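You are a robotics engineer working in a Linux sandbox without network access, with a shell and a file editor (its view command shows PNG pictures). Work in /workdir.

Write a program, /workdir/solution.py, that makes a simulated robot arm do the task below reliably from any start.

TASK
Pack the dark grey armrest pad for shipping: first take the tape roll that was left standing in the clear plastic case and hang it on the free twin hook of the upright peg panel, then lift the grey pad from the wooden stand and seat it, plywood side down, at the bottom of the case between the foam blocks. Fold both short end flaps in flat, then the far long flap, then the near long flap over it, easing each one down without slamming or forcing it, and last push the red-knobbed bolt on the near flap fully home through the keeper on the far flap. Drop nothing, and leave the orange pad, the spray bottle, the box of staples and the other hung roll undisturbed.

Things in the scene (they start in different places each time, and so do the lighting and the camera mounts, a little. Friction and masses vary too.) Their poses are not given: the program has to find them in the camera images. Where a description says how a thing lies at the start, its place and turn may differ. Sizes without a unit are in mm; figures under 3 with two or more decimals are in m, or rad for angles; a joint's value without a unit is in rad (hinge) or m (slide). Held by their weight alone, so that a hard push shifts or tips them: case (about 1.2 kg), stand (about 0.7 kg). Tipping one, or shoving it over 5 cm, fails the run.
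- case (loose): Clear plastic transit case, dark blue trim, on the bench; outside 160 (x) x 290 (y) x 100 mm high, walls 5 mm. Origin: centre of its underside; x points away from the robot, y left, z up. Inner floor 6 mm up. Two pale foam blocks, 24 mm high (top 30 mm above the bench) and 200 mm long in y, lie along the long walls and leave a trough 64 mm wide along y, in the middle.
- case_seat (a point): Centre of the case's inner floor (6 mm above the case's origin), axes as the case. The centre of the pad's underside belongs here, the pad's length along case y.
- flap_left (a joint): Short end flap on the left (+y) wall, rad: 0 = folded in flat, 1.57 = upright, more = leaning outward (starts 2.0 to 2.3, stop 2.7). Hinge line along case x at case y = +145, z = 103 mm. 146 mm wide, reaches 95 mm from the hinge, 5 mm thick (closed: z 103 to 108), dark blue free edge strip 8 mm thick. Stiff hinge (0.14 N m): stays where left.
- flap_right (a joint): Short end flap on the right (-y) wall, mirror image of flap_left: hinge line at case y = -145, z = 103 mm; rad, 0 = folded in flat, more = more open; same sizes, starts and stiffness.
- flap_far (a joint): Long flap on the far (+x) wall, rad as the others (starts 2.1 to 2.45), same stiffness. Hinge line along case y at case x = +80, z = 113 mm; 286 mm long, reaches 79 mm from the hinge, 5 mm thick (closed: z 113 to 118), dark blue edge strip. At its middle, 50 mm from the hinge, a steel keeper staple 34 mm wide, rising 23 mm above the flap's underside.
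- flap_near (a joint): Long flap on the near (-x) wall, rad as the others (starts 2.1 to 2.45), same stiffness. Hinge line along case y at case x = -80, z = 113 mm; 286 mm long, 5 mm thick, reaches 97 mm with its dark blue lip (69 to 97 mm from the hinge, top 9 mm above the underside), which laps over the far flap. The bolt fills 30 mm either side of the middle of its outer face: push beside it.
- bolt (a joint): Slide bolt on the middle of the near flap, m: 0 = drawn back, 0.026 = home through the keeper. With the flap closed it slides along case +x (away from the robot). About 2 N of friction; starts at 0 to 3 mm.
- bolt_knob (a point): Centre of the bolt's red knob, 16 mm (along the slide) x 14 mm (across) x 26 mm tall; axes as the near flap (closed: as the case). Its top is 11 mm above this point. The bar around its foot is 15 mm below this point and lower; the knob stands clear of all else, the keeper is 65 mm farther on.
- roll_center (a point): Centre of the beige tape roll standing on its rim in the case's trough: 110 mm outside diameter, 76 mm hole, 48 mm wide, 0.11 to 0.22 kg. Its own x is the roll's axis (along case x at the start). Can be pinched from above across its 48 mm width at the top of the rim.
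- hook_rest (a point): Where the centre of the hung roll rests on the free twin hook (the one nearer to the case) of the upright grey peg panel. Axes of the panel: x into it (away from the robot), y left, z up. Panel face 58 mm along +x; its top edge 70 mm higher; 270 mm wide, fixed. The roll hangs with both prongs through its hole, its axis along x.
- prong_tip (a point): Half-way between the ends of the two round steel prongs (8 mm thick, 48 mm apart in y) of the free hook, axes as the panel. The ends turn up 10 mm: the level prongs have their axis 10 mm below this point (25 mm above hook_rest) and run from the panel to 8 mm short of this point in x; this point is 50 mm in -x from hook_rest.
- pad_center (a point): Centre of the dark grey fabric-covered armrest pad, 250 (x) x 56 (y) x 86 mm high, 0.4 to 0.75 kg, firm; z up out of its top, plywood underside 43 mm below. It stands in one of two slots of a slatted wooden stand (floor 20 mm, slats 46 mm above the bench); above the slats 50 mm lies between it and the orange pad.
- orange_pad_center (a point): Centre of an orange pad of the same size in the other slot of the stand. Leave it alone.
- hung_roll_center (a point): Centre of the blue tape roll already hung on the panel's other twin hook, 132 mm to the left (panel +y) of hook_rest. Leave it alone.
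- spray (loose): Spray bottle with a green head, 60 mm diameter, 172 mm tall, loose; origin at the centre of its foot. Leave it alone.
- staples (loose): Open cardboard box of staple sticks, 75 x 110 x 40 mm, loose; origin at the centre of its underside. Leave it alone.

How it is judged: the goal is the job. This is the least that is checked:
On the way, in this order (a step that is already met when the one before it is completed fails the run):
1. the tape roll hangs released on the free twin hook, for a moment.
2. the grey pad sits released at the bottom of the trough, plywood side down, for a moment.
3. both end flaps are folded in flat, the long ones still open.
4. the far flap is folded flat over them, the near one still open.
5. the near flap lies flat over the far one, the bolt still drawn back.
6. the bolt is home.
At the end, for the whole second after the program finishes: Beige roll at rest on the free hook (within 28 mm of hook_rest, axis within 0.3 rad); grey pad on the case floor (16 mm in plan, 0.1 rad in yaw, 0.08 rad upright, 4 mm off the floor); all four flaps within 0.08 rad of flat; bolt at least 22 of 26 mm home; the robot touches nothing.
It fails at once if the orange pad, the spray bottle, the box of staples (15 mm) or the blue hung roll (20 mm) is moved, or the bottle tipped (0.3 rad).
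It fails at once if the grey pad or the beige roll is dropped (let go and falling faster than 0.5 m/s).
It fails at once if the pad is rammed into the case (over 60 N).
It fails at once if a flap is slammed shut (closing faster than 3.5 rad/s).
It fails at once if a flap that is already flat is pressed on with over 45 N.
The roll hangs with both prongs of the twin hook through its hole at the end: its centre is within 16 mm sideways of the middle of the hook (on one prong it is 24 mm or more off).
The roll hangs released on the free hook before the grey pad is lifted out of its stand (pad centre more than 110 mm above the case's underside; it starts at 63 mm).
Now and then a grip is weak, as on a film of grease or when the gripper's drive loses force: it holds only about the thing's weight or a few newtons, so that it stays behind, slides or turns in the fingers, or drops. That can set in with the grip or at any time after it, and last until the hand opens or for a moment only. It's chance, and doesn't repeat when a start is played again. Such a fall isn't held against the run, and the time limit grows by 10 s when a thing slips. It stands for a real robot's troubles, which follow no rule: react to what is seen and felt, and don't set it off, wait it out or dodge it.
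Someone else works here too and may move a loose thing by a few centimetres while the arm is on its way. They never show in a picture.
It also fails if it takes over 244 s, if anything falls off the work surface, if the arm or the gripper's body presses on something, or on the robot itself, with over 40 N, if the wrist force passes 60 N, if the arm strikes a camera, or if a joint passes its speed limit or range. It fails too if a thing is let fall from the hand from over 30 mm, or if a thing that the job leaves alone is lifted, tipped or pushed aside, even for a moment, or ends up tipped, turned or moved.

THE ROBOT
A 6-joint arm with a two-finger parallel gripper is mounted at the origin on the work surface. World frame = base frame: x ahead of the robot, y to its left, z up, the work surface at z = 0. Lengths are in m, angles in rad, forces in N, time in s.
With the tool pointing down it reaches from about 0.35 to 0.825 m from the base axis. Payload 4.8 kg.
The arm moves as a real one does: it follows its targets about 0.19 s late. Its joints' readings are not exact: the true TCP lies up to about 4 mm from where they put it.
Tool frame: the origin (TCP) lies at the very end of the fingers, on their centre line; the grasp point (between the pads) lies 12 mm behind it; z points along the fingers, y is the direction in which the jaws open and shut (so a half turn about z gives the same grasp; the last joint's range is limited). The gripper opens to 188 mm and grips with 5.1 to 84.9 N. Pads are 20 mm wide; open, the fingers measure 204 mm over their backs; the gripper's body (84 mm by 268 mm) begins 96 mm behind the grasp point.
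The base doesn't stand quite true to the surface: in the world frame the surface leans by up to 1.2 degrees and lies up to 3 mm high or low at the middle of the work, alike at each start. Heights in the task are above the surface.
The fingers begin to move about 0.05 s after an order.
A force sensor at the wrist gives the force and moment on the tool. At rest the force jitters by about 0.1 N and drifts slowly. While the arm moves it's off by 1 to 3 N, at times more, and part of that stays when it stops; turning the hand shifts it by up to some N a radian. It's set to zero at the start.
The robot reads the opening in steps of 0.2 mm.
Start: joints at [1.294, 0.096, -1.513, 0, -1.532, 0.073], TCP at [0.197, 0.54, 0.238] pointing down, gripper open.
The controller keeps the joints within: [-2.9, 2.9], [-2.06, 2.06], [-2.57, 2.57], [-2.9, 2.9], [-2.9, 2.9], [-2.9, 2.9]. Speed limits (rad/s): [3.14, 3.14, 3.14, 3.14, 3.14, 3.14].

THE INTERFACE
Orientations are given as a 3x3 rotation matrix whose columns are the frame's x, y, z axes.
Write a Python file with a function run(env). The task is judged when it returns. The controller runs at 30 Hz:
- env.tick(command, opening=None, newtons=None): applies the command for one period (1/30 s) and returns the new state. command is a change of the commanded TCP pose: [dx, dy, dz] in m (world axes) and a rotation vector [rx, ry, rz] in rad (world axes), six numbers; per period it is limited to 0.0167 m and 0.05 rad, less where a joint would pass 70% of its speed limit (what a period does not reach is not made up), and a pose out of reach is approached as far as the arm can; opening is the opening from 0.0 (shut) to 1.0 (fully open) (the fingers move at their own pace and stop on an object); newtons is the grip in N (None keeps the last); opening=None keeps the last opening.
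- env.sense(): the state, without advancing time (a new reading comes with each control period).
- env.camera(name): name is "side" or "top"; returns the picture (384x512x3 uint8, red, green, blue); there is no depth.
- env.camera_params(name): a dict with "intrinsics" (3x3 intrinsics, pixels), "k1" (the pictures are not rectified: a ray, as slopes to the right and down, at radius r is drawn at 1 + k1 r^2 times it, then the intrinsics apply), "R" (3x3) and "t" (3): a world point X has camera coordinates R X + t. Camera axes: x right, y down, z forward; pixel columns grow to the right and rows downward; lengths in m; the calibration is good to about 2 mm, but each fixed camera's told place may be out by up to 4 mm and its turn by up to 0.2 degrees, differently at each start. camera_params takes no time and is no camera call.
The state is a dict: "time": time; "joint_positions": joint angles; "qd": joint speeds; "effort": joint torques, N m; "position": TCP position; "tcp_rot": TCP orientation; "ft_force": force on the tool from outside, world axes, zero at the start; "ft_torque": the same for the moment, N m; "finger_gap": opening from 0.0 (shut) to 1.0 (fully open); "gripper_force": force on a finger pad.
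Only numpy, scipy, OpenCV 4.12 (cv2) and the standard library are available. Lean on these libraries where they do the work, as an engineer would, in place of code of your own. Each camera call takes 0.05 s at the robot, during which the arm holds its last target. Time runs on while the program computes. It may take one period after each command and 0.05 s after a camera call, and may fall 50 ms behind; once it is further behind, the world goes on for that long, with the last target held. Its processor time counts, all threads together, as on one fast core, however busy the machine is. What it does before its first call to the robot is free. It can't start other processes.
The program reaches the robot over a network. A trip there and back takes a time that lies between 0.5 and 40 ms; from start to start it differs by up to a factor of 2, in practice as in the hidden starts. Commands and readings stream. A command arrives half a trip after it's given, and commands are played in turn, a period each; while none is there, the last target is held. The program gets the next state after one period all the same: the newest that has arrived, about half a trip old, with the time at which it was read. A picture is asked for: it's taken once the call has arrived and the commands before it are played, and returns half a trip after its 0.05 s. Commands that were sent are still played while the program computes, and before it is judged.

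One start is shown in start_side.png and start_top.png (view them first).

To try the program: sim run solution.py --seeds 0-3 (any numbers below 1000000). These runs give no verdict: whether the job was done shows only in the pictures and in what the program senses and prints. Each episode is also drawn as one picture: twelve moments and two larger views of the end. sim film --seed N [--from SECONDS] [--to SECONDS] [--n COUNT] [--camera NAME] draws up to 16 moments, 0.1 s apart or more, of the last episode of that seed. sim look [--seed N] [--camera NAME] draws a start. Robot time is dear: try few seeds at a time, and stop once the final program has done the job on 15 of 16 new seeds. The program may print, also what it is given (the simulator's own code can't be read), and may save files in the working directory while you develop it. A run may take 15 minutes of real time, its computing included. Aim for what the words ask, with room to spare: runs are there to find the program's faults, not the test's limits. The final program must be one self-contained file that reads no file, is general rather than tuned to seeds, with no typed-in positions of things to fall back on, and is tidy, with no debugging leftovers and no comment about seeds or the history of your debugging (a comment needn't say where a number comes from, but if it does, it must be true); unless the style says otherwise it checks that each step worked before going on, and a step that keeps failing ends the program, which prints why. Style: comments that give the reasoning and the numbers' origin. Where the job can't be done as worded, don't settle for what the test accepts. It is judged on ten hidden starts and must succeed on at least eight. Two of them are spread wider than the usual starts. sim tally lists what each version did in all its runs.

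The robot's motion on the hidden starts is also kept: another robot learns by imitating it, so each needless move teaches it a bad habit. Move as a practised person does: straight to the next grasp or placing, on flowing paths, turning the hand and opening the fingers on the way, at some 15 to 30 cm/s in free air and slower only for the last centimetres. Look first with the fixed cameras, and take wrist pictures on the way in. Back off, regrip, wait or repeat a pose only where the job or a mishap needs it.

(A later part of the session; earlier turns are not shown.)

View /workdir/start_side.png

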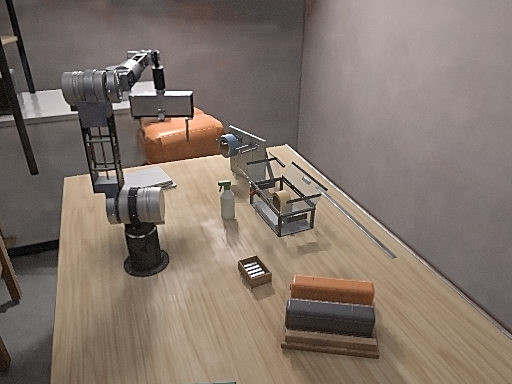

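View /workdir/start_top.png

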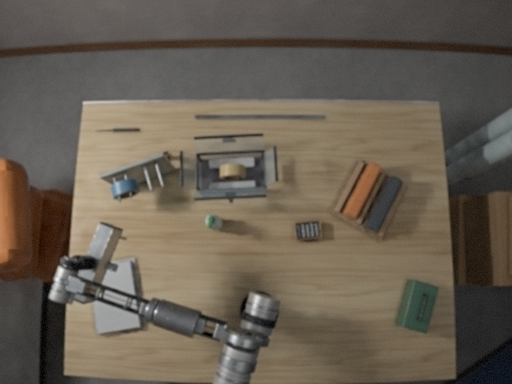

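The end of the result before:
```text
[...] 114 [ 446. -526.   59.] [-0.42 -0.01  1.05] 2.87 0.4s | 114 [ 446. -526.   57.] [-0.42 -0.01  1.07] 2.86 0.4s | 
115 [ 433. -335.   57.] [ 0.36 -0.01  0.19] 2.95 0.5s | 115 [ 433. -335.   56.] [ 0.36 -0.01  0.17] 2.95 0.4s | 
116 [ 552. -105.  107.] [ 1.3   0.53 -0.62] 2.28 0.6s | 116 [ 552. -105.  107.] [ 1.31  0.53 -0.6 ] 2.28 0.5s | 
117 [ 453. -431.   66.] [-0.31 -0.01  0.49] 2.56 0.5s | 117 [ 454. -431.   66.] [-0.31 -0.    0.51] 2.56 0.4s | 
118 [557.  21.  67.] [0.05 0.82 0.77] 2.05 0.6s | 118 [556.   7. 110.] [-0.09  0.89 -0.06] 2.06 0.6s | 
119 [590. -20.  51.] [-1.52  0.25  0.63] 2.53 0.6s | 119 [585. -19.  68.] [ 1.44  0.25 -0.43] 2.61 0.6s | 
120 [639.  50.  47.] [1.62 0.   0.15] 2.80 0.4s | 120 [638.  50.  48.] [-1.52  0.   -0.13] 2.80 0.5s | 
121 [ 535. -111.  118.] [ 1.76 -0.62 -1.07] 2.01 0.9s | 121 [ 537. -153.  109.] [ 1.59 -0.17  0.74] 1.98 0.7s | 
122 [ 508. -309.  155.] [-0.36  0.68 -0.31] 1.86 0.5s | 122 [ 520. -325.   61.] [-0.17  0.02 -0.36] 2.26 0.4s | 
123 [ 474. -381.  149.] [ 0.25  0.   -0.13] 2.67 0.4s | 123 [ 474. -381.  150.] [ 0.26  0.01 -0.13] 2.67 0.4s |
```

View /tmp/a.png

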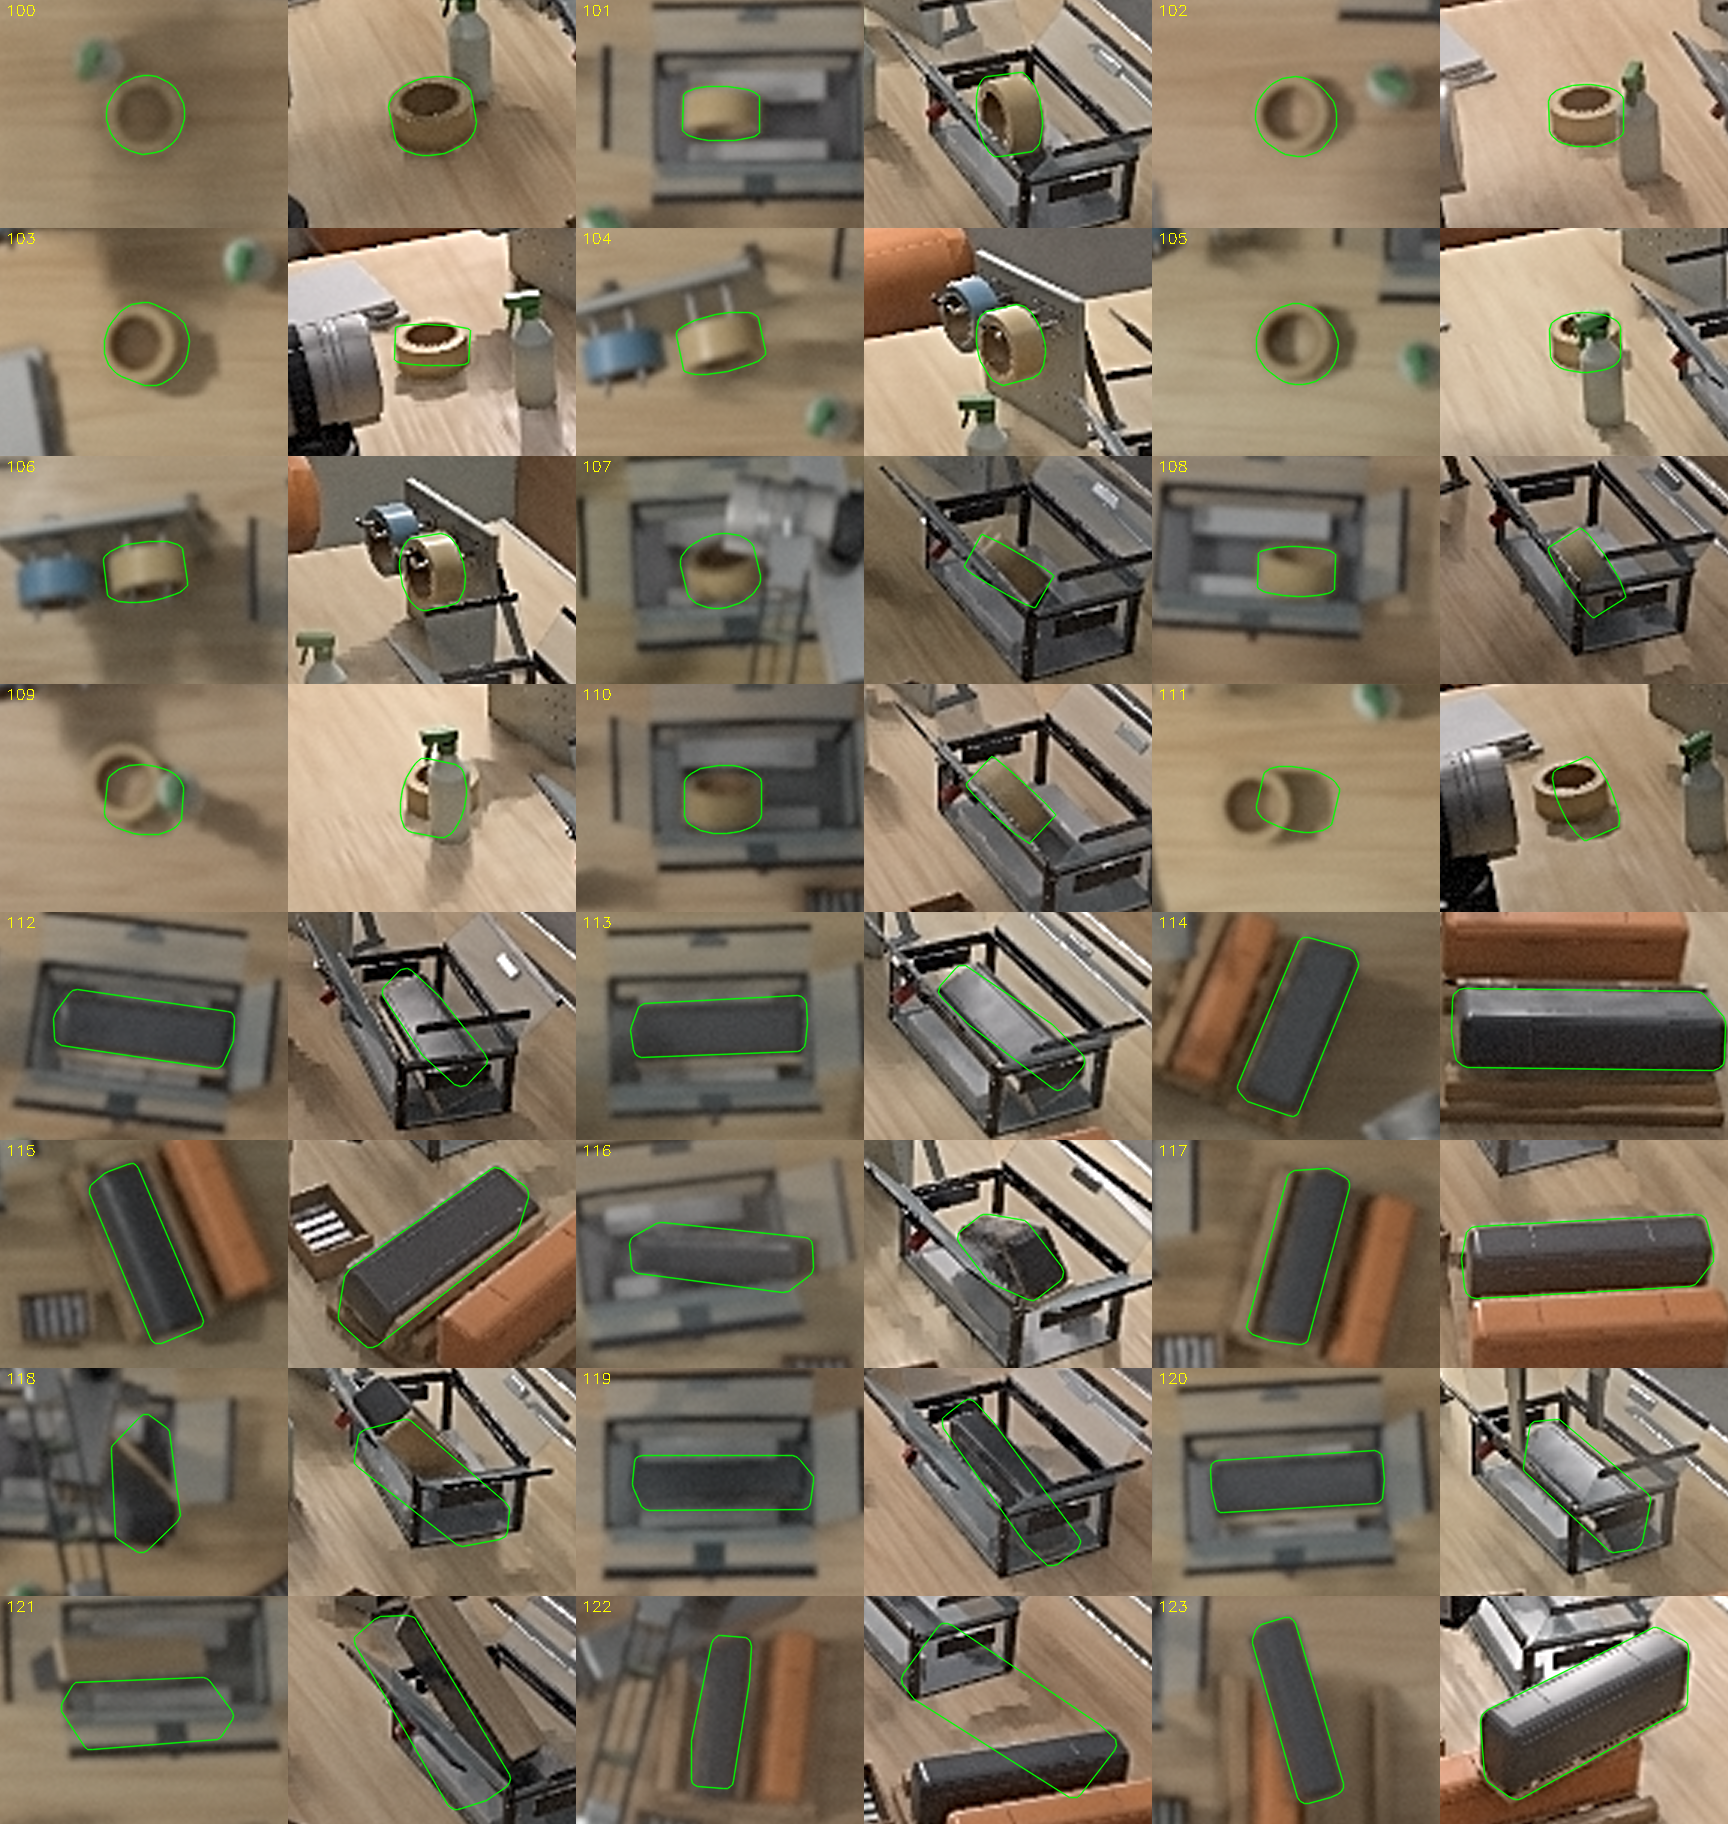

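```bash
cd /workdir && wc -l solution.py && sed -n 1,470p solution.py
```

```bash
cd /workdir && sed -n 470,1000p solution.py
```

```text
1140 solution.py
"""Pack the grey armrest pad: hang the tape roll, seat the pad, fold four flaps, shoot the bolt.

Seeing. Each thing has a small model: lines and outlines that show as dark ridges or as steps of
colour. A vote over the bench finds it roughly, then the model is fitted to both pictures to a
fraction of a pixel. The cameras' told poses are out by more than the pad's play in the trough, so
they are corrected on the gripper's housing whenever the hand has to stand still anyway.

Moving. A lead point runs along straight legs and the commanded pose is a moving average of it,
which rounds the corners and eases the starts and stops. Every contact is ended by force.

All poses are in the bench frame (the base frame, levelled to the bench), in m and rad. Shapes of
things are written in mm, as the task gives them.
"""
import time
from collections import deque, namedtuple
from functools import cached_property

import cv2
import numpy as np
from scipy.ndimage import gaussian_filter1d
from scipy.spatial.transform import Rotation

MM = 1e-3
PERIOD = 1 / 30


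# ------------------------------------------------------------------------------------ geometry

def frame(position=(0, 0, 0), rotvec=(0, 0, 0)):
    T = np.eye(4)
    T[:3, :3] = cv2.Rodrigues(np.array(rotvec, float))[0]
    T[:3, 3] = position
    return T


def upright(p):
    """Frame of a thing that stands at p = (x, y, z, yaw, ...)."""
    return frame(p[:3], (0, 0, p[3]))


def apply(T, points):
    return np.asarray(points) @ T[:3, :3].T + T[:3, 3]


def place(T, points):
    """Points given in mm in the frame T, in the bench frame."""
    return apply(T, np.asarray(points) * MM)


def within(T, points):
    """Points of the bench frame, in mm in the frame T."""
    return apply(np.linalg.inv(T), points) / MM


def row(a, b, n):
    return np.linspace(a, b, n)


def grid(xs, ys):
    return np.array([(x, y) for x in xs for y in ys], float)


# The bench in the base frame. Its lean is alike at each start; this is the plane through four
# places touched with the fingertips (they lie within 0.2 mm of it).
BENCH = frame((0, 0, 0.0021), (-0.0023, 0.0095, 0))

# Offset and axis of each joint, fitted to the poses that the robot reports for its joint angles.
LINKS = [((0, 0, 0.2438), (0, 0, 1)), ((0, 0.0108, 0), (0, 1, 0)), ((0, 0, 0.3863), (0, -1, 0)),
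         ((0, 0, 0.5368), (0, 0, 1)), ((0, 0, 0), (0, -1, 0)), ((0, -0.0526, 0), (0, 0, 1))]
TOOL = frame((0, 0, 0.3692), (0, 0, np.pi))
START_JOINTS = np.array([1.294, 0.096, -1.513, 0, -1.532, 0.073])      # from the task


def link_frames(joints):
    """The frames of the six links and of the tool."""
    T, frames = np.linalg.inv(BENCH), []
    for (offset, axis), angle in zip(LINKS, joints):
        T = T @ frame(offset, np.multiply(axis, angle))
        frames.append(T)
    return frames + [T @ TOOL]


def rounded_box(half, radius):
    """Points whose convex hull is a box with rounded edges."""
    a, b = grid(*[np.linspace(0, np.pi / 2, 4)] * 2).T
    corner = np.subtract(half, radius) + radius * np.c_[np.cos(a) * np.cos(b),
                                                        np.sin(a) * np.cos(b), np.sin(b)]
    return np.vstack([corner * (i, j, k) for i in (1, -1) for j in (1, -1) for k in (1, -1)])


def drum(radius, half_width):
    """Points whose convex hull is a cylinder along x."""
    x, a = grid((-half_width, half_width), np.linspace(0, 2 * np.pi, 36, endpoint=False)).T
    return np.c_[x, radius * np.cos(a), radius * np.sin(a)]


ROLL = drum(55, 24)
PAD = rounded_box((125, 28, 43), 12)          # the rounding is judged from the pictures
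HOUSING = rounded_box((24.5, 133.5, 48), 1) - (0, 0, 175)     # tool frame, fitted to pictures

# A flap's frame has x from the hinge to the free edge, y along the hinge, z out of its outer face.
# heading: where x points when shut, in the case; hinge: its distance from the middle and height;
# strip: middle of the dark edge strip (x, z); edge: the flap's thickness at the free edge.
Flap = namedtuple("Flap", "name heading hinge reach half_length strip edge")
LEFT, RIGHT, FAR, NEAR = range(4)
FLAPS = [Flap("left", -np.pi / 2, (145, 103), 95, 73, (90, 4), 8),
         Flap("right", np.pi / 2, (145, 103), 95, 73, (90, 4), 8),
         Flap("far", np.pi, (80, 113), 79, 143, (74, 4), 8),
         Flap("near", 0.0, (80, 113), 97, 143, (83, 6), 9)]


def flap_frame(case, index, angle):
    flap = FLAPS[index]
    hinge = np.array([-flap.hinge[0], 0, flap.hinge[1]]) * MM
    return case @ frame(rotvec=(0, 0, flap.heading)) @ frame(hinge, (0, -angle, 0))


# ------------------------------------------------------------------------------------- cameras

class Camera:
    """A fixed camera, with a Kalman estimate of the error in its told pose."""

    def __init__(self, name, params):
        self.name, self.k1 = name, params["k1"]
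        self.K = np.array(params["intrinsics"], float)
        self.K[:2, 2] -= 0.5                  # OpenCV counts from the middle of the first pixel
        told = np.eye(4)
        told[:3, :3], told[:3, 3] = params["R"], params["t"]
        self.T = told @ BENCH
        # Up to 4 mm and 0.2 degrees, taken as evenly spread.
        self.cov = np.diag([0.0023] * 3 + [0.002] * 3) ** 2

    @property
    def eye(self):
        return np.linalg.inv(self.T)[:3, 3]

    def project(self, points, T=None):
        q = apply(self.T if T is None else T, points)
        slope = q[..., :2] / q[..., 2:]
        slope = slope * (1 + self.k1 * (slope * slope).sum(-1, keepdims=True))
        return slope * self.K[(0, 1), (0, 1)] + self.K[:2, 2]

    def on_plane(self, pixel, z):
        """The point at height z that is drawn at this pixel."""
        slope = cv2.undistortPoints(np.array([[pixel]], float), self.K, (self.k1, 0, 0, 0))[0, 0]
        ray = np.r_[slope, 1] @ self.T[:3, :3]
        return self.eye + ray * (z - self.eye[2]) / ray[2]

    def sensitivity(self, point):
        """Shift of a point's pixel per unit of each of the six pose errors."""
        moved = [self.project(point, frame(e[:3], e[3:]) @ self.T) for e in 1e-4 * np.eye(6)]
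        return (np.array(moved) - self.project(point)).T / 1e-4

    def doubt(self, point):
        """Covariance of the pixel at which a point shows."""
        H = self.sensitivity(point)
        return H @ self.cov @ H.T

    def correct(self, point, shift, noise):
        """Learn from a known point that showed `shift` pixels from where it was expected."""
        H = self.sensitivity(point)
        gain = self.cov @ H.T @ np.linalg.inv(H @ self.cov @ H.T + noise)
        error = gain @ shift
        self.T = frame(error[:3], error[3:]) @ self.T
        self.cov = self.cov - gain @ H @ self.cov


def sample(image, pixels):
    pixels = np.asarray(pixels, np.float32)
    shape = pixels.shape[:-1]
    return cv2.remap(image, pixels.reshape(-1, shape[-1], 2), None, cv2.INTER_LINEAR,
                     borderMode=cv2.BORDER_REPLICATE).reshape(shape)


class View:
    """One picture, as the channels that the models use, and where the robot hides the scene."""

    # Capsules round the arm: link, end points and radius in mm, sized on the pictures.
    ARM = [(1, [(0, -110, 0), (0, 110, 0)], 70), (1, [(0, 50, 0), (0, 50, 386)], 60),
           (2, [(0, -20, 0), (0, 120, 0)], 65), (3, [(0, 0, -537), (0, 0, -250)], 40),
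           (3, [(0, 0, -250), (0, 0, 0)], 24), (4, [(0, -45, 0), (0, 30, 0)], 36),
           (5, [(0, 0, 0), (0, 0, 135)], 24)]

    def __init__(self, camera, picture, links, gap):
        self.camera, self.picture, self.tool = camera, picture, links[-1]
        r, g, b = cv2.split(picture.astype(np.float32))
        total = r + g + b + 30                # the offset keeps noise in the blacks from counting
        # Brightness and colour are taken relative to the bare wood, which fills most of the
        # middle of the work, so that the lighting drops out.
        bench = camera.project(np.c_[grid(row(0.2, 0.8, 20), row(-0.7, 0.7, 30)), np.zeros(600)])
        warm = (r - b) / total
        self.light = total / np.median(sample(total, bench))
        self.log = np.log(self.light)
        self.warm = warm / np.median(sample(warm, bench))      # wood 1, grey 0, blue below 0
        self.tint = self.warm * self.light    # the same, but blurring linearly: for edges
        self.green, self.red = (g - (r + b) / 2) / total, (r - g) / total
        self.hidden = np.zeros(total.shape, np.uint8)
        for link, ends, radius in self.ARM:
            self.hide(place(links[link], ends), radius)
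        self.behind_arm = self.hidden.copy()
        self.hide(place(self.tool, HOUSING))
        self.hide(place(self.tool, [(-20, 0, -140), (-48, 0, -120)]), 14)      # its bracket
        for y in (-gap / 2 - 5, gap / 2 + 5):
            self.hide(place(self.tool, [(0, y, -6), (0, y, -120)]), 7)

    def hide(self, points, radius=0):
        hull = cv2.convexHull(np.rint(self.camera.project(points)).astype(np.int32))
        depth = apply(self.camera.T, points)[:, 2].min()
        cv2.fillConvexPoly(self.hidden, hull, 1)
        cv2.polylines(self.hidden, [hull], True, 1,
                      int(2 * radius * MM * self.camera.K[0, 0] / depth) + 3)

    def cue(self, image, blur=1.0):
        """A map for voting: blurred, and without what the robot hides."""
        return cv2.GaussianBlur(image * (self.hidden == 0), (0, 0), blur)

    @cached_property
    def dark_lines(self):
        return self.cue(np.minimum(cv2.morphologyEx(self.log, cv2.MORPH_BLACKHAT,
                                                    np.ones((7, 7))), 0.4), 0.8)


# ------------------------------------------------------------------------------- model fitting

# A mark is a chain of short segments a-b (mm, in one part of a model) along which a channel shows
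# a "dark" or "bright" ridge, or a step: "rise", "fall" (to the segment's side) or "edge" (either).
Mark = namedtuple("Mark", "part a b channel kind")
Fit = namedtuple("Fit", "p quality cov")


def line(a, b, channel, kind, part=0, length=14):
    points = row(a, b, max(1, round(np.linalg.norm(np.subtract(b, a)) / length)) + 1)
    return Mark(part, points[:-1], points[1:], channel, kind)


def step(a, b, towards, T, camera, channel, part=0, length=12):
    """A line across which the channel rises in the direction `towards`."""
    start, end, beside = camera.project(place(T, [a, b, np.add(a, towards)]))
    along, out = end - start, beside - start
    return line(a, b, channel, "rise" if along[1] * out[0] > along[0] * out[1] else "fall",
                part, length)


def outline(cloud, T, camera, channel, kind, part=0, keep=None):
    """The silhouette of a convex thing; "rise" means that the channel is higher outside."""
    pixels = camera.project(place(T, cloud))
    hull = cv2.convexHull(pixels.astype(np.float32), returnPoints=False)[:, 0]
    hull = np.r_[hull, hull[0]]
    way = np.r_[0, np.cumsum(np.linalg.norm(np.diff(pixels[hull], axis=0), axis=1))]
    marks = row(0, way[-1], int(way[-1] / 3.5) + 1)
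    points = np.stack([np.interp(marks, way, c) for c in cloud[hull].T], axis=1)
    a, b = points[:-1], points[1:]
    wanted = slice(None) if keep is None else keep((a + b) / 2)
    return Mark(part, a[wanted], b[wanted], channel, kind)


def locate(view, mark, T, shift, reach):
    """Search across each segment for its feature, within `reach` pixels.

    Returns the normals, how far along them the features lie, how clear they are (0 to 1) and
    which segments can be seen at all.
    """
    a, b = view.camera.project(place(T, np.array([mark.a, mark.b]))) + shift
    along, middle = b - a, (a + b) / 2
    normal = along[:, ::-1] * (1, -1) / (np.linalg.norm(along, axis=1, keepdims=True) + 1e-9)
    h = 0.5
    s = np.arange(-reach - 4.5, reach + 4.51, h)
    strip = (middle[:, None, None] + along[:, None, None] * row(-1 / 3, 1 / 3, 3)[:, None, None]
             + normal[:, None, None] * s[:, None])
    profile = sample(getattr(view, mark.channel), strip).mean(axis=1)
    soft = 1.4 if mark.channel in ("warm", "tint") else 1      # colour is blurred more than light
    if mark.kind in ("dark", "bright"):
        width = 1.2 * soft / h
        response = 2 * width ** 2 * gaussian_filter1d(profile, width, order=2)
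    else:
        width = 0.8 * soft / h
        response = 2.5 * width * gaussian_filter1d(profile, width, order=1)
    response = {"bright": -response, "fall": -response, "edge": abs(response)}.get(mark.kind, response)
    s, response = s[8:-8], response[:, 8:-8]
    inner = response[:, 1:-1]
    peaks = inner * ((inner >= response[:, :-2]) & (inner > response[:, 2:]))
    best = (peaks * np.exp(-0.5 * (s[1:-1] / reach) ** 2)).argmax(axis=1)
    i = np.arange(len(best))
    low, top, high = (response[i, best + k] for k in range(3))
    offset = s[best + 1] + h / 2 * np.clip((low - high) / (low - 2 * top + high - 1e-9), -1, 1)
    seen = sample(view.hidden, middle) == 0
    # Noise and wood grain respond with up to about 0.03; five times that counts in full.
    return normal, offset, np.clip((peaks[i, best] - 0.03) / 0.12, 0, 1) * seen, seen


def fit(parts, marks, start, spread, views, reaches=(4, 3, 2, 1.5), pause=None, floating=True):
    """Fit a model to the views by repeated search and robust least squares.

    parts(p) gives the frames of its parts and marks(frames, camera) what a camera sees of them;
    `spread` is how far p may be from `start`. If `floating`, each picture may shift as a whole by
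    as much as its camera is in doubt, so that the two are averaged instead of fighting. The
    quality is the share of the visible marks that were found where the fitted model puts them.
    """
    n = len(start)
    prior = np.r_[start, np.zeros(2 * len(views))]
    stiffness = np.diag(np.r_[np.asarray(spread, float) ** -2, np.full(2 * len(views), 1e6)])
    if floating:
        for k, view in enumerate(views):
            block = slice(n + 2 * k, n + 2 * k + 2)
            doubt = view.camera.doubt(parts(prior[:n])[0][:3, 3]) + 0.1 ** 2 * np.eye(2)
            stiffness[block, block] = np.linalg.inv(doubt)
    p = prior.copy()
    for reach in reaches:
        frames = np.array(parts(p[:n]))
        nudged = np.array([parts(p[:n] + e) for e in 1e-4 * np.eye(n)])
        rows = []
        for k, view in enumerate(views):
            block = slice(n + 2 * k, n + 2 * k + 2)
            for mark in marks(frames, view.camera):
                if not len(mark.a):
                    continue
                normal, *found = locate(view, mark, frames[mark.part], p[block], reach)
                middle, T = (mark.a + mark.b) / 2 * MM, nudged[:, mark.part]
                moved = view.camera.project(middle @ T[:, :3, :3].swapaxes(1, 2) + T[:, None, :3, 3])
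                moved -= view.camera.project(apply(frames[mark.part], middle))
                J = np.zeros((len(middle), len(p)))
                J[:, :n], J[:, block] = (moved * normal).sum(-1).T / 1e-4, normal
                rows.append((J, *found))
        J, offset, clear, seen = map(np.concatenate, zip(*rows))
        change = np.zeros(len(p))
        for tolerance in np.geomspace(1.5 * reach, 0.7 * reach, 5):
            # A good feature is placed to about half a pixel.
            weight = clear / (1 + ((offset - J @ change) / tolerance) ** 2) ** 2 / 0.5 ** 2
            normal_matrix = J.T @ (J * weight[:, None]) + stiffness
            change = np.linalg.solve(normal_matrix, J.T @ (weight * offset) + stiffness @ (prior - p))
        p += change
        if pause:
            pause()
    quality = (clear * (abs(offset - J @ change) < 0.8)).sum() / max(seen.sum(), 8)
    return Fit(p[:n], quality, np.linalg.inv(normal_matrix)[:n, :n])


def vote(cues, yaws, centre, extent, pause=None, cell=0.005):
    """Rough (x, y, yaw) of a thing within `extent` of `centre`, and its score.

    A cue is (view, map, height, points, weight): the map should be high at those points (mm, in
    the thing's plan) at that height. Each map is redrawn as a plan of its plane, where shifting
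    the thing is just shifting the map.
    """
    rim = int(max(np.hypot(*cue[3].T).max() for cue in cues) * MM / cell) + 2
    x, y = (c + cell * np.arange(-int(e / cell) - rim, int(e / cell) + rim + 1)
            for c, e in zip(centre, extent))
    plans = []
    for view, image, z, points, weight in cues:
        plane = np.stack(np.broadcast_arrays(x[:, None], y, z * MM), axis=-1)
        plans.append(sample(image, view.camera.project(plane)) * (weight / len(points)))
        if pause:
            pause()
    h, w = len(x) - 2 * rim, len(y) - 2 * rim
    best = (-np.inf,)
    for yaw in yaws:
        score, turn = np.zeros((h, w), np.float32), frame(rotvec=(0, 0, yaw))[:2, :2]
        for plan, cue in zip(plans, cues):
            for i, j in np.rint(cue[3] @ turn.T * MM / cell).astype(int) + rim:
                score += plan[i:i + h, j:j + w]
        _, top, _, (j, i) = cv2.minMaxLoc(score)
        best = max(best, (top, x[i + rim], y[j + rim], yaw))
    return *best[1:], best[0]


# -------------------------------------------------------------------------------------- models

def hand_marks(frames, camera):
    """The gripper's housing: a grey box with dark end caps and a dark rail along the bottom."""
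    T, marks = frames[0], []
    (half_x, half_y, low), high = HOUSING.max(axis=0), HOUSING[:, 2].min()
    eye = within(T, camera.eye)
    front = np.sign(eye[0])
    for end in (-1, 1):
        y = end * half_y
        facing = (end * eye[1] - half_y) / np.linalg.norm(eye)     # how fully this cap is seen

        def bar(y, z):
            return (-20, y, z), (20, y, z)

        if camera.name == "side":             # the dark border of the flank that faces it
            x, cap = front * half_x, y - 6 * end
            marks += [step((x, cap, low - 8), (x, cap, high + 8), (0, -end, 0), T, camera, "log"),
                      *(step((x, 45 * end, low + z), (x, 125 * end, low + z), (0, 0, z), T, camera, "log")
                        for z in (-3.5, 2.5))]
        else:
            if facing > 0.12:
                marks += [step(*bar(y, low), (0, end, 0), T, camera, "light", length=8),
                          step(*bar(y - 3 * end, high), (0, -end, 0), T, camera, "light", length=8)]
            else:
                marks.append(line(*bar(y - 1.5 * end, high), "light", "dark", length=8))
            if end * eye[0] < half_x + 100:   # a flank that is in view mirrors the wood: no edge
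                x = end * half_x
                marks.append(step((x, -125, high), (x, 125, high), (end, 0, 0), T, camera, "tint"))
    return marks


def calibrate(view, trust, pause=None):
    """Correct the view's camera on the housing, whose place is trusted to `trust` pixels."""
    camera, hidden = view.camera, view.hidden
    view.hidden = view.behind_arm if camera.name == "top" else np.zeros_like(hidden)
    found = fit(lambda p: [frame(p) @ view.tool], hand_marks, np.zeros(3), [0.005] * 3, [view],
                (3, 2, 1.5), pause, floating=False)
    view.hidden = hidden
    centre = place(view.tool, HOUSING.mean(axis=0))
    H = (camera.project(centre + 1e-4 * np.eye(3)) - camera.project(centre)).T / 1e-4
    if found.quality > 0.3:
        camera.correct(centre, H @ found.p, H @ found.cov @ H.T + trust ** 2 * np.eye(2))
    return H @ found.p, found.quality


def case_parts(p):
    case = upright(p)
    return [case] + [flap_frame(case, i, angle) for i, angle in enumerate(p[4:])]


def strip_mark(index):
    (x, z), y = FLAPS[index].strip, FLAPS[index].half_length - 5
    return line((x, -y, z), (x, y, z), "log", "dark", part=index + 1)


def case_marks(frames, camera):
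    """The dark trim (its lines were placed on the pictures) and the open flaps' edge strips."""
    marks = [line((78, -130, 104), (78, 130, 104), "log", "dark"),
             line((-65, 143, 97), (65, 143, 97), "log", "dark")]
    if camera.name == "side":
        marks += [line((x, y, z), (x, y, 85), "log", "dark", length=9)
                  for x, y, z in ((-74.5, -140, 8), (74.5, -140, 8), (74.5, 140, 40))]
        marks += [line((-65, -143, 95.5), (65, -143, 95.5), "log", "dark"),
                  line((-65, -145, 4), (65, -145, 4), "log", "dark"),
                  line((-78, -130, 4), (-78, 130, 4), "log", "dark")]
    return marks + [strip_mark(i) for i, T in enumerate(frames[1:]) if T[2, 0] > 0.3]


def flap_angle(views, case, index, lowest):
    """The angle that lays a flap's strip on dark lines in both pictures."""
    angles = np.arange(lowest, 2.71, 0.025)
    points = np.array([place(flap_frame(upright(case), index, a), strip_mark(index).a) for a in angles])
    return angles[sum(sample(view.dark_lines, view.camera.project(points)).mean(axis=1)
                      for view in views).argmax()]


def guess_case(views, last, pause):
    """The case as (x, y, z, yaw, four flap angles): anywhere ahead, or near where it last was."""
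    top, side = views
    rim = np.vstack([row((78, -130), (78, 130), 10), grid(row(-65, 65, 6), (-143, 143))])
    posts = np.array([(-76, -141), (76, -141), (76, 141)])
    cues = [(top, top.dark_lines, 100, rim, 1), (side, side.dark_lines, 100, rim, 1),
            (side, side.dark_lines, 30, posts, 0.5), (side, side.dark_lines, 65, posts, 0.5),
            (top, top.cue(np.clip(1 - top.warm, 0, 0.7) - 0.35), 10,
             grid((-60, 60), row(-130, 130, 8)), 1)]
    if last is not None:
        for i in np.flatnonzero(last[4:] > 1.5):
            strip = place(flap_frame(np.eye(4), i, last[4 + i]), strip_mark(i).a[::2]) / MM
            cues += [(view, view.dark_lines, strip[0, 2], strip[:, :2], 0.3) for view in views]
        x, y, yaw, _ = vote(cues, last[3] + np.arange(-0.3, 0.31, 0.03), last[:2], (0.07, 0.07), pause)
        return np.r_[x, y, 0, yaw, last[4:]]
    # The flaps' angles are not known yet, so their strips vote on a thickened map.
    strips = np.vstack([grid((-135, 126), row(-135, 135, 8)), grid(row(-65, 65, 6), (-195, 195))])
    cues.append((top, cv2.dilate(top.dark_lines, np.ones((7, 7))), 178, strips, 2))
    x, y, yaw, _ = vote(cues, np.arange(-0.6, 0.61, 0.04), (0.6, 0), (0.25, 0.35), pause)
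    body = fit(case_parts, case_marks, [x, y, 0, yaw], CASE.spread[:4], views, (3, 2), pause).p
    return np.r_[body, [flap_angle(views, body, i, 1.8) for i in range(4)]]


def hook_parts(p):
    hook = upright(p)
    return [hook, hook @ frame((p[4], 0.132, 0))]      # the blue roll may sit off the middle
```

```text

def hook_marks(frames, camera):
    """The prongs and the panel, which are greyer than the wood, and the blue roll."""
    marks = [outline(ROLL, frames[1], camera, "tint", "rise", part=1,
                     keep=lambda X: (X[:, 0] > 0) | (X[:, 2] > -30))]
    if camera.name == "top":
        marks += [line((-40, y, 25), (35, y, 25), "warm", "dark", length=9) for y in (-24, 24)]
        marks.append(step((70, -60, 70), (70, 195, 70), (1, 0, 0), frames[0], camera, "tint"))
    else:
        marks.append(line((62, -60, 69), (62, 195, 69), "light", "bright"))
    return marks


def guess_hook(views, last, pause):
    """hook_rest as (x, y, z, yaw, the blue roll's place on its prongs)."""
    top, side = views
    blue = [view.cue(np.clip(-view.warm - 0.1, 0, 0.5) * 2) for view in views]
    grey = top.cue(np.clip(1 - top.warm, 0, 0.7), 0.5)
    disc = grid((-15, 0, 15), row(92, 172, 5))
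    z = 175               # the hook's height on its panel, felt with a roll; the fit refines it
    cues = [(top, blue[0], z + 35, disc, 1), (side, blue[1], z + 20, disc + (10, 0), 0.5),
            (top, grey, z + 65, grid([60], row(-60, 195, 14)), 1),
            (top, grey, z + 65, grid([82], row(-60, 195, 14)), -1),
            (top, grey, z + 25, grid(row(-40, 30, 5), (-24, 24)), 1),
            (top, grey, z + 25, grid(row(-40, 10, 4), (-44, 0, 44)), -1)]
    x, y, yaw, _ = vote(cues, np.arange(-0.5, 1.0, 0.05), (0.52, 0.4), (0.28, 0.3), pause)
    return np.array([x, y, z * MM, yaw, 0])


def hole_mark(T, camera, keep=None):
    """The roll's hole is darker than the face round it."""
    hole = drum(38, 0) + (24 * np.sign(within(T, camera.eye)[0]), 0, 0)
    return outline(hole, T, camera, "light", "rise", keep=keep)


def roll_marks(frames, camera):
    """The beige roll in the case. Its lower half lies in shadow or behind the walls."""
    T = frames[0]
    if camera.name == "top":                  # warm against the grey floor
        return [outline(ROLL, T, camera, channel, "fall", keep=lambda X: X[:, 2] > -25)
                for channel in ("warm", "tint")]
    return [outline(ROLL, T, camera, "light", "edge", keep=lambda X: X[:, 2] > 5),
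            hole_mark(T, camera, keep=lambda X: X[:, 2] > -10)]


def guess_roll(views, case, pause):
    """The beige roll as (x, y, z, yaw): it can only stand along the case's trough."""
    def standing(y):
        return np.r_[place(upright(case), (0, y, 61)), case[3]]

    def agreement(y):
        T = upright(standing(y))
        pause()
        return sum(locate(view, mark, T, 0, 1)[2].sum()
                   for view in views for mark in roll_marks([T], view.camera))

    return standing(max(np.arange(-84, 85, 6), key=agreement))


def pad_marks(frames, camera):
    """The dark grey pad's outline above the slats: what is round it is lighter and warmer."""
    return [outline(PAD, frames[0], camera, channel, "rise", keep=lambda X: X[:, 2] > -12)
            for channel in ("tint", "light")]


def guess_pad(views, last, pause):
    """The grey pad in the stand as (x, y, z, yaw): a grey bar with none beside it."""
    top, side = views
    lengthwise, ends = row(-115, 115, 9), grid((-145, 145), (-20, 0, 20))
    grey = top.cue(np.clip(1 - top.warm, 0, 0.8) * np.clip((1.1 - top.light) / 0.3, 0, 1) - 0.3)
    cues = [(top, grey, 90, grid(lengthwise, (-20, 0, 20)), 1),
            (top, grey, 90, np.vstack([grid(lengthwise, (-50, 50)), ends]), -0.7)]
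    # From the side its top can glare, so only colour counts, and its own flank hides one side.
    grey = side.cue(np.clip(1 - side.warm, 0, 0.7) - 0.3)
    cues += [(side, grey, 100, grid(lengthwise, (-20, 0, 15)), 1),
             (side, grey, 100, grid(lengthwise, [50]), -0.4), (side, grey, 100, ends, -0.3)]
    if last is None:
        x, y, yaw, _ = vote(cues, np.arange(-1.1, 0.6, 0.06), (0.5, -0.47), (0.28, 0.27), pause)
    else:
        x, y, yaw, _ = vote(cues, last[3] + np.arange(-0.36, 0.37, 0.04), last[:2], (0.07, 0.07), pause)
    return np.array([x, y, 0.063, yaw])


def find_spot(views, colour, z, centre, extent):
    """The place at height z (mm) that shows a colour map best in both pictures, and how well."""
    cues = [(view, view.cue(colour(view)), z, grid((-4, 0, 4), (-4, 0, 4)), 1) for view in views]
    x, y, _, score = vote(cues, [0], centre, extent, cell=0.002)
    return np.array([x, y, z * MM]), score


# spread: how far a fit may move each number from its guess (heights on the bench are known).
# slack: a smaller change than this is taken for the error of a look past the arm.
Model = namedtuple("Model", "name parts marks spread slack")
CASE = Model("case", case_parts, case_marks, [0.01, 0.01, 1e-4, 0.05] + [0.03] * 4, 0.004)
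HOOK = Model("hook", hook_parts, hook_marks, [0.02, 0.02, 0.0015, 0.1, 0.005], np.inf)
BEIGE_ROLL = Model("beige roll", lambda p: [upright(p)], roll_marks, [0.003, 0.01, 1e-4, 0.02], 0.013)
GREY_PAD = Model("grey pad", lambda p: [upright(p)], pad_marks, [0.02, 0.02, 1e-4, 0.1], 0.006)


class Mishap(Exception):
    """A step went wrong in a way that another try may mend."""


class Thing:
    """Where a thing is (p), and the pictures in which that was measured."""

    def __init__(self, model, guess, views, pause):
        self.model, self.guess, self.pause = model, guess, pause
        self.p = None
        self.update(views)

    @property
    def frame(self):
        return upright(self.p)

    def fit(self, views, start):
        model = self.model
        return fit(model.parts, model.marks, start, model.spread, views, (3, 2, 1.5), self.pause)

    def update(self, views, clear_view=False):
        """Look whether it has moved, and return how far. A clear view is adopted in any case."""
        best = self.fit(views, self.guess(views, self.p, self.pause))
        moved = np.inf
        if self.p is not None:
            stayed = self.fit(views, self.p)
            best = best if best.quality > stayed.quality + 0.05 else stayed
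            # A turn counts by how far it moves a point 10 cm out.
            moved = np.linalg.norm((best.p - self.p)[:4] * (1, 1, 0, 0.1))
        if best.quality < 0.4:
            raise Mishap(f"the {self.model.name} cannot be made out in the pictures")
        if moved >= self.model.slack or clear_view:
            self.p, self.views = best.p, views
        return moved if moved >= self.model.slack else 0

    def remeasure(self):
        """Measure it again in the same pictures, once the cameras are better known."""
        self.p = self.fit(self.views, self.p).p


# ----------------------------------------------------------------------------------------- arm

class Slip(Mishap):
    """What was held has left the fingers."""


UP = np.array([0.0, 0, 1])
FREE, CARRY, NEAR_THINGS, CAREFUL, TOUCH = 0.28, 0.24, 0.14, 0.07, 0.025      # m/s
TURN_RATE = 1.0                               # rad/s; a period allows 1.5
FULL_OPENING = 188                            # mm


def pose(position, yaw, pitch=0.0, lean=0.0):
    """A hand pose. The jaws open along `yaw`; pitch and lean tip the hand about its y and x."""
    return np.r_[position, yaw, pitch, lean]


def hand_axes(p):
    """Rotation of a frame with x along the jaws and z up the fingers."""
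    return Rotation.from_euler("ZYX", p[3:]).as_matrix()


POINTING_DOWN = np.array([[0.0, 1, 0], [1, 0, 0], [0, 0, -1]])      # the tool in those axes

# A leg of a path ends at `goal`; its corner is rounded from `rounding` before it to as far after.
Leg = namedtuple("Leg", "goal speed rounding", defaults=(0.0,))


class Arm:
    SMOOTHING = np.hanning(15)[1:-1] / np.hanning(15).sum()       # about 0.45 s

    def __init__(self, env):
        self.env = env
        state = env.sense()
        # The arm starts at known angles, which shows by how much its joints' readings are off.
        self.misreading = np.clip(state["joint_positions"] - START_JOINTS, -0.01, 0.01)
        self.forces = deque(maxlen=6)
        self.read(state)
        self.sent = BENCH @ link_frames(state["joint_positions"] - self.misreading)[-1]
        angles = Rotation.from_matrix(self.links[-1][:3, :3] @ POINTING_DOWN).as_euler("ZYX")
        self.path, self.lead = deque(), np.r_[self.position, angles]
        self.trail = deque([self.lead] * len(self.SMOOTHING), maxlen=len(self.SMOOTHING))
        self.opening, self.newtons = None, None
        self.held = None                      # width of what is in the fingers
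        self.missed = 0                       # periods lost to pictures, still to be made up
        self.busy_since = time.process_time()

    def read(self, state):
        self.time, self.joints = state["time"], state["joint_positions"] - self.misreading
        self.links = link_frames(self.joints)
        self.position = self.links[-1][:3, 3]
        self.reported = np.eye(4)
        self.reported[:3, :3], self.reported[:3, 3] = state["tcp_rot"], state["position"]
        self.force = state["ft_force"] @ BENCH[:3, :3]
        self.moment = state["ft_torque"] @ BENCH[:3, :3]
        self.forces.append(np.r_[self.force, self.moment])
        self.gap, self.squeeze = state["finger_gap"] * FULL_OPENING, state["gripper_force"]

    @property
    def wrench(self):
        """Force and moment, averaged over the last fifth of a second."""
        return np.mean(self.forces, axis=0)

    @property
    def command(self):
        return self.SMOOTHING @ np.array(self.trail)

    def tick(self):
        """Play one period of the path."""
        for _ in range(2 if self.missed > 0 else 1):
            self.lead = self.path.popleft() if self.path else self.lead
            self.trail.append(self.lead)
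        self.missed = max(self.missed - 1, 0)
        command, wanted = self.command, np.eye(4)
        wanted[:3, :3], wanted[:3, 3] = hand_axes(command) @ POINTING_DOWN, command[:3]
        # The controller steers the reported pose, so the misreading is put back in.
        wanted = BENCH @ wanted @ np.linalg.inv(BENCH @ self.links[-1]) @ self.reported
        shift = wanted[:3, 3] - self.sent[:3, 3]
        turn = Rotation.from_matrix(wanted[:3, :3] @ self.sent[:3, :3].T).as_rotvec()
        # Stay inside a period's limits, as the controller would lose the excess.
        share = 1 / max(1, np.linalg.norm(shift) / 0.016, np.linalg.norm(turn) / 0.045)
        self.sent[:3, 3] += share * shift
        self.sent[:3, :3] = frame(rotvec=share * turn)[:3, :3] @ self.sent[:3, :3]
        self.read(self.env.tick(share * np.r_[shift, turn], self.opening, self.newtons))
        self.busy_since = time.process_time()
        if self.held and self.gap < self.held - 15:
            self.held = None
            raise Slip("it slipped out of the fingers")
        # Flaps and the sensor's own error stay under 8 N; a carried pad adds up to 8 N more.
        ahead = command[:3] - self.position
        distance = np.linalg.norm(ahead)
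        if distance > 0.003 and -self.force @ ahead / distance > (20 if self.held else 13):
            self.halt()
            raise Mishap("the hand ran into something")

    def keep_moving(self):
        """Called from long computations, so that the arm does not stop for them."""
        if time.process_time() - self.busy_since > 0.018:
            self.tick()

    def picture(self, name):
        """A picture and the robot's pose in it. It costs two periods: one is played ahead."""
        self.missed += 1
        self.tick()
        before, picture = self.joints, self.env.camera(name)
        self.read(self.env.sense())
        self.missed += 1
        self.busy_since = time.process_time()
        return picture, link_frames((before + self.joints) / 2), self.gap

    def plan(self, *legs):
        """Replace what is left of the path."""
        points, speeds = [self.lead], []
        for leg, after in zip(legs, legs[1:] + (None,)):
            if after and leg.rounding:
                ends = [leg.goal + (other - leg.goal) * min(
                    most, leg.rounding / (np.linalg.norm((other - leg.goal)[:3]) + 1e-9))
                    for other, most in ((points[-1], 1), (after.goal, 0.5))]
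                u = row(0, 1, 9)[:, None]
                points += list((1 - u) ** 2 * ends[0] + 2 * u * (1 - u) * leg.goal + u ** 2 * ends[1])
                speeds += list(row(leg.speed, after.speed, 9))
            else:
                points.append(leg.goal)
                speeds.append(leg.speed)
        steps = np.diff(points, axis=0)
        times = np.r_[0, np.cumsum(np.maximum(np.linalg.norm(steps[:, :3], axis=1) / speeds,
                                              np.linalg.norm(steps[:, 3:], axis=1) / TURN_RATE))]
        ticks = np.arange(PERIOD, times[-1] + PERIOD, PERIOD)
        self.path = deque(np.stack([np.interp(ticks, times, c) for c in np.transpose(points)], axis=1))

    def run(self, until=lambda: False, finish=False):
        """Play the path until the lead point is at its end or, with `finish`, the hand is.

        Returns whether `until` came true first.
        """
        lag = len(self.SMOOTHING) + 6 if finish else 0      # the arm follows 6 periods late
        while self.path or lag > 0:
            lag -= not self.path
            self.tick()
            if until():
                return True
        return False

    def move(self, *legs, **how):
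        self.plan(*legs)
        return self.run(**how)

    def shifted(self, shift):
        """The lead pose, moved by a vector."""
        return self.lead + np.r_[shift, 0, 0, 0]

    def raised(self, z):
        """The lead pose, straight up at this height at least."""
        return self.shifted(UP * max(z - self.lead[2], 0))

    def wait(self, seconds):
        for _ in range(round(seconds / PERIOD)):
            self.tick()

    def halt(self, direction=None):
        """Stop where the hand is (along `direction`), taking back the command that ran ahead."""
        self.lead = self.command
        ahead = self.lead[:3] - self.position
        self.lead[:3] -= ahead if direction is None else direction * (ahead @ direction)
        self.path.clear()
        self.trail.extend([self.lead] * len(self.trail))

    def meet(self, direction, newtons, *legs, rest=None, finish=True):
        """Follow the legs until something resists along `direction`; returns whether it did."""
        rest = self.wrench[:3] if rest is None else rest
        met = self.move(*legs, finish=finish, until=lambda: (rest - self.force) @ direction > newtons)
        if met:
            self.halt(direction)
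        return met

    def open(self, width):
        self.opening, self.held = width / FULL_OPENING, None

    def grip(self, newtons):
        self.opening, self.newtons = 0.0, newtons

    def gripped(self, width):
        """Wait for the fingers to stop, and check that they hold something of this width."""
        for _ in range(30):
            gap = self.gap
            self.tick()
            if abs(self.gap - gap) < 0.5 and self.squeeze > 1:
                break
        if abs(self.gap - width) > 6:
            raise Mishap(f"the fingers closed to {self.gap:.0f} mm instead of {width}")
        self.held = self.gap


# ----------------------------------------------------------------------------------------- job

ROLL_PINCH = 31           # mm from the roll's centre up to the fingertips: the pads cover its rim
GRIP = 60                 # N: ample for 7 N of pad, and both things are firm
TRIES = 4


class Job:
    def __init__(self, env):
        self.arm = Arm(env)
        self.cameras = [Camera(name, env.camera_params(name)) for name in ("top", "side")]

    def look(self):
        return [View(camera, *self.arm.picture(camera.name)) for camera in self.cameras]

    def survey(self):
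        """Find everything before moving."""
        pause = self.arm.keep_moving
        self.first_views = views = self.look()
        for view in views:
            calibrate(view, 0.6, pause)       # far from the work, in a corner of the pictures
        self.case = Thing(CASE, guess_case, views, pause)
        self.hook = Thing(HOOK, guess_hook, views, pause)
        self.roll = Thing(BEIGE_ROLL, lambda views, _, pause: guess_roll(views, self.case.p, pause),
                          views, pause)
        self.pad, self.lost = None, False
        self.see_bottle(views)

    def see_bottle(self, views):
        self.bottle, _ = find_spot(views, lambda view: np.clip(view.green - 0.04, 0, 0.1), 160,
                                   (0.42, 0.15), (0.2, 0.3))

    def persist(self, what, step, *args):
        """Do a step; after a mishap get clear and try again, a few times."""
        for attempt in range(TRIES):
            try:
                return step(attempt > 0, *args)
            except Mishap as mishap:
                reason = mishap
                print(f"{self.arm.time:.1f} s, trying to {what}: {mishap}")
                self.arm.halt()
        raise Mishap(f"could not {what} in {TRIES} tries; the last time {reason}")

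    def approach(self, things, route, early=6):
        """Travel along route(), looking on its last stretch whether the things have been moved.

        The route ends clear of everything, so that there is room to follow a thing that has.
        """
        arm = self.arm
        arm.plan(*route())
        arm.run(until=lambda: len(arm.path) < early)
        for _ in range(TRIES):
            views = self.look()
            if max([thing.update(views) for thing in things]) < 0.008:
                return views
            arm.move(route()[-1]._replace(speed=NEAR_THINGS), finish=True)
        raise Mishap(f"the {things[-1].model.name} does not keep still")

    # The roll

    def take_roll(self):
        arm, roll = self.arm, self.roll

        def at(height):
            return pose(roll.p[:3] + UP * (ROLL_PINCH + height) * MM, roll.p[3])

        def route():
            above = at(0)
            above[2] = self.hook.p[2] + 0.125             # 55 mm over the panel
            if np.linalg.norm((above - arm.lead)[:2]) < 0.1:
                return [Leg(arm.raised(at(60)[2]), NEAR_THINGS, 0.01), Leg(at(60), NEAR_THINGS)]
            rise = arm.lead + 0.3 * (above - arm.lead)
            rise[2] = above[2]
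            return [Leg(rise, FREE, 0.1), Leg(above, FREE, 0.1), Leg(at(60), NEAR_THINGS)]

        arm.open(84)                          # 18 mm to spare each side, well inside the walls
        self.approach([self.case, roll], route)
        arm.move(Leg(at(45), NEAR_THINGS), Leg(at(0), CAREFUL), finish=True)
        grasp = at(0)
        arm.grip(GRIP)
        views = self.look()
        arm.gripped(48)
        arm.plan(Leg(at(15), CAREFUL), Leg(at(120), CARRY))
        # The hand stood still just where the pad must go: the best place to correct the cameras.
        for view in views:
            calibrate(view, 0.25, arm.keep_moving)
        for thing in (self.case, self.hook, roll):
            thing.remeasure()
        # The jaws centre the roll along its axis; across it, it stays where it stood.
        self.roll_in_hand = (roll.p[:3] - grasp[:3]) @ hand_axes(grasp) * (0, 1, 1)

    def hang_roll(self):
        arm, hook = self.arm, self.hook.frame
        inward, left = hook[:3, 0], hook[:3, 1]
        aside = 0

        def at(x, z, pitch=0.0):
            """The hand's pose for the roll's centre at (x, aside, z) mm from hook_rest."""
            p = pose(place(hook, (x, aside, z)), self.hook.p[3], pitch)
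            p[:3] -= hand_axes(p) @ self.roll_in_hand
            return p

        # Level, the hole is centred between the prongs' axis and their tips, which leaves 9 mm
        # each side. But the roll's underside is then lower than the bottle's head; if that stands
        # before the hook, the roll comes in from above, tipped towards the panel.
        x, y, _ = within(hook, self.bottle)
        if -150 < x < -30 and abs(y) < 90:
            pitch, before, entered, through = 0.35, (-85, 57), (-66, 47), (-12, 46)
        else:
            pitch, before, entered, through = 0.0, (-92, 30), (-70, 30), (-4, 30)
        over = at(before[0] - 8, 125, pitch)  # its underside clears flaps, prongs and bottle
        arm.move(Leg(arm.raised(over[2]), CARRY, 0.06), Leg(over, CARRY, 0.045),
                 Leg(at(*before, pitch), NEAR_THINGS))
        for _ in range(TRIES):
            if not arm.meet(inward, 5, Leg(at(*entered, pitch), 0.05), Leg(at(*through, pitch), CAREFUL, 0.012),
                            Leg(at(0, 10), CAREFUL), finish=False):
                break
            # A prong on the rim twists the hand; the hole must move towards that prong.
            arm.wait(0.2)
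            print("prong", arm.wrench)
            shift = 6 * np.sign(arm.wrench[5])
            arm.move(Leg(at(*entered, pitch), CAREFUL), Leg(at(*before, pitch), CAREFUL))
            aside += shift
            arm.move(Leg(at(*before, pitch), CAREFUL), finish=True)
        else:
            raise Mishap("the roll does not go onto the prongs")
        # Only the hook's floor is wanted: touching one prong first merely eases the hand aside.
        if not arm.meet(-UP, 3.5, Leg(at(0, -14), TOUCH)):
            raise Mishap("the hook did not take the roll's weight")
        print("hung at", within(hook, arm.position + self.roll_in_hand).round(1), arm.wrench.round(2))
        arm.open(72)                          # the far finger stays 10 mm off the panel
        arm.wait(0.1)
        arm.move(Leg(arm.shifted(0.03 * UP), NEAR_THINGS))

    def move_roll(self, again):
        if not self.arm.held:
            self.take_roll()
        self.hang_roll()

    # The pad

    def pad_pinch(self):
        """Fingertips' height over the pad's centre, mm: as deep as the long flaps let the hand go.

        With the pad seated, the housing reaches 54 mm out over both of them.
        """
        angles = self.case.p[4:]
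        flaps = max(113 + min(FLAPS[i].reach * np.sin(angles[i]), 57 * abs(np.tan(angles[i])))
                    for i in (FAR, NEAR))
        return np.clip(flaps + 4 + HOUSING[:, 2].max() - 49, 8, 27)

    def take_pad(self):
        arm = self.arm
        self.pad = pad = self.pad or Thing(GREY_PAD, guess_pad, self.first_views, arm.keep_moving)
        self.pinch = self.pad_pinch()

        def at(height):
            return pose(pad.p[:3] + UP * (self.pinch + height) * MM, pad.p[3] - np.pi / 2)

        def route():
            if np.linalg.norm((at(0) - arm.lead)[:2]) < 0.05:
                return [Leg(arm.raised(at(70)[2]), NEAR_THINGS, 0.01), Leg(at(70), NEAR_THINGS)]
            return [Leg(arm.raised(self.hook.p[2] + 0.11), FREE, 0.04), Leg(at(185), FREE, 0.07),
                    Leg(at(70), NEAR_THINGS)]

        # The right flap can overhang the stand; a finger needs 65 mm from the pad's middle.
        edge = place(flap_frame(self.case.frame, RIGHT, self.case.p[4 + RIGHT]), row((95, -73, 8), (95, 73, 8), 30))
        x, y, _ = abs(within(pad.frame, edge)).T
        if np.any((x < 28) & (y < 65)):
            self.push_flap(RIGHT, 1.75, turned=True)
            arm.move(Leg(arm.shifted(0.02 * (UP - self.case.frame[:3, 1])), NEAR_THINGS))
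            arm.move(Leg(at(120), NEAR_THINGS))
        arm.open(88)                          # 16 mm to spare each side, 20 mm off the orange pad
        self.approach([pad], route)
        arm.move(Leg(at(55), NEAR_THINGS), Leg(at(0), CAREFUL))
        views = self.look()
        if pad.update(views):
            raise Mishap("the pad has been moved")
        arm.run(finish=True)
        arm.grip(GRIP)
        arm.gripped(56)
        print("pad gripped", arm.wrench.round(2), arm.gap, self.pinch)
        arm.plan(Leg(at(15), CAREFUL), Leg(at(120), CARRY))
        self.case.update(views, clear_view=True)

    def seat_pad(self):
        arm, case = self.arm, self.case
        aside = 0

        def at(height):
            return pose(place(case.frame, (aside, 0, 49 + self.pinch + height)), case.p[3])

        # 225 mm up its underside is 30 mm over the flaps, which it clears before it turns.
        self.approach([case], lambda: [Leg(arm.raised(at(225)[2]), CARRY, 0.04),
                                       Leg(at(225), CARRY, 0.05), Leg(at(140), NEAR_THINGS)])
        arm.move(Leg(at(55), NEAR_THINGS))
        carrying = arm.wrench
        for attempt in range(TRIES + 1):
            met = arm.meet(-UP, 9, Leg(at(16), 0.04), Leg(at(-8), TOUCH), rest=carrying[:3])
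```

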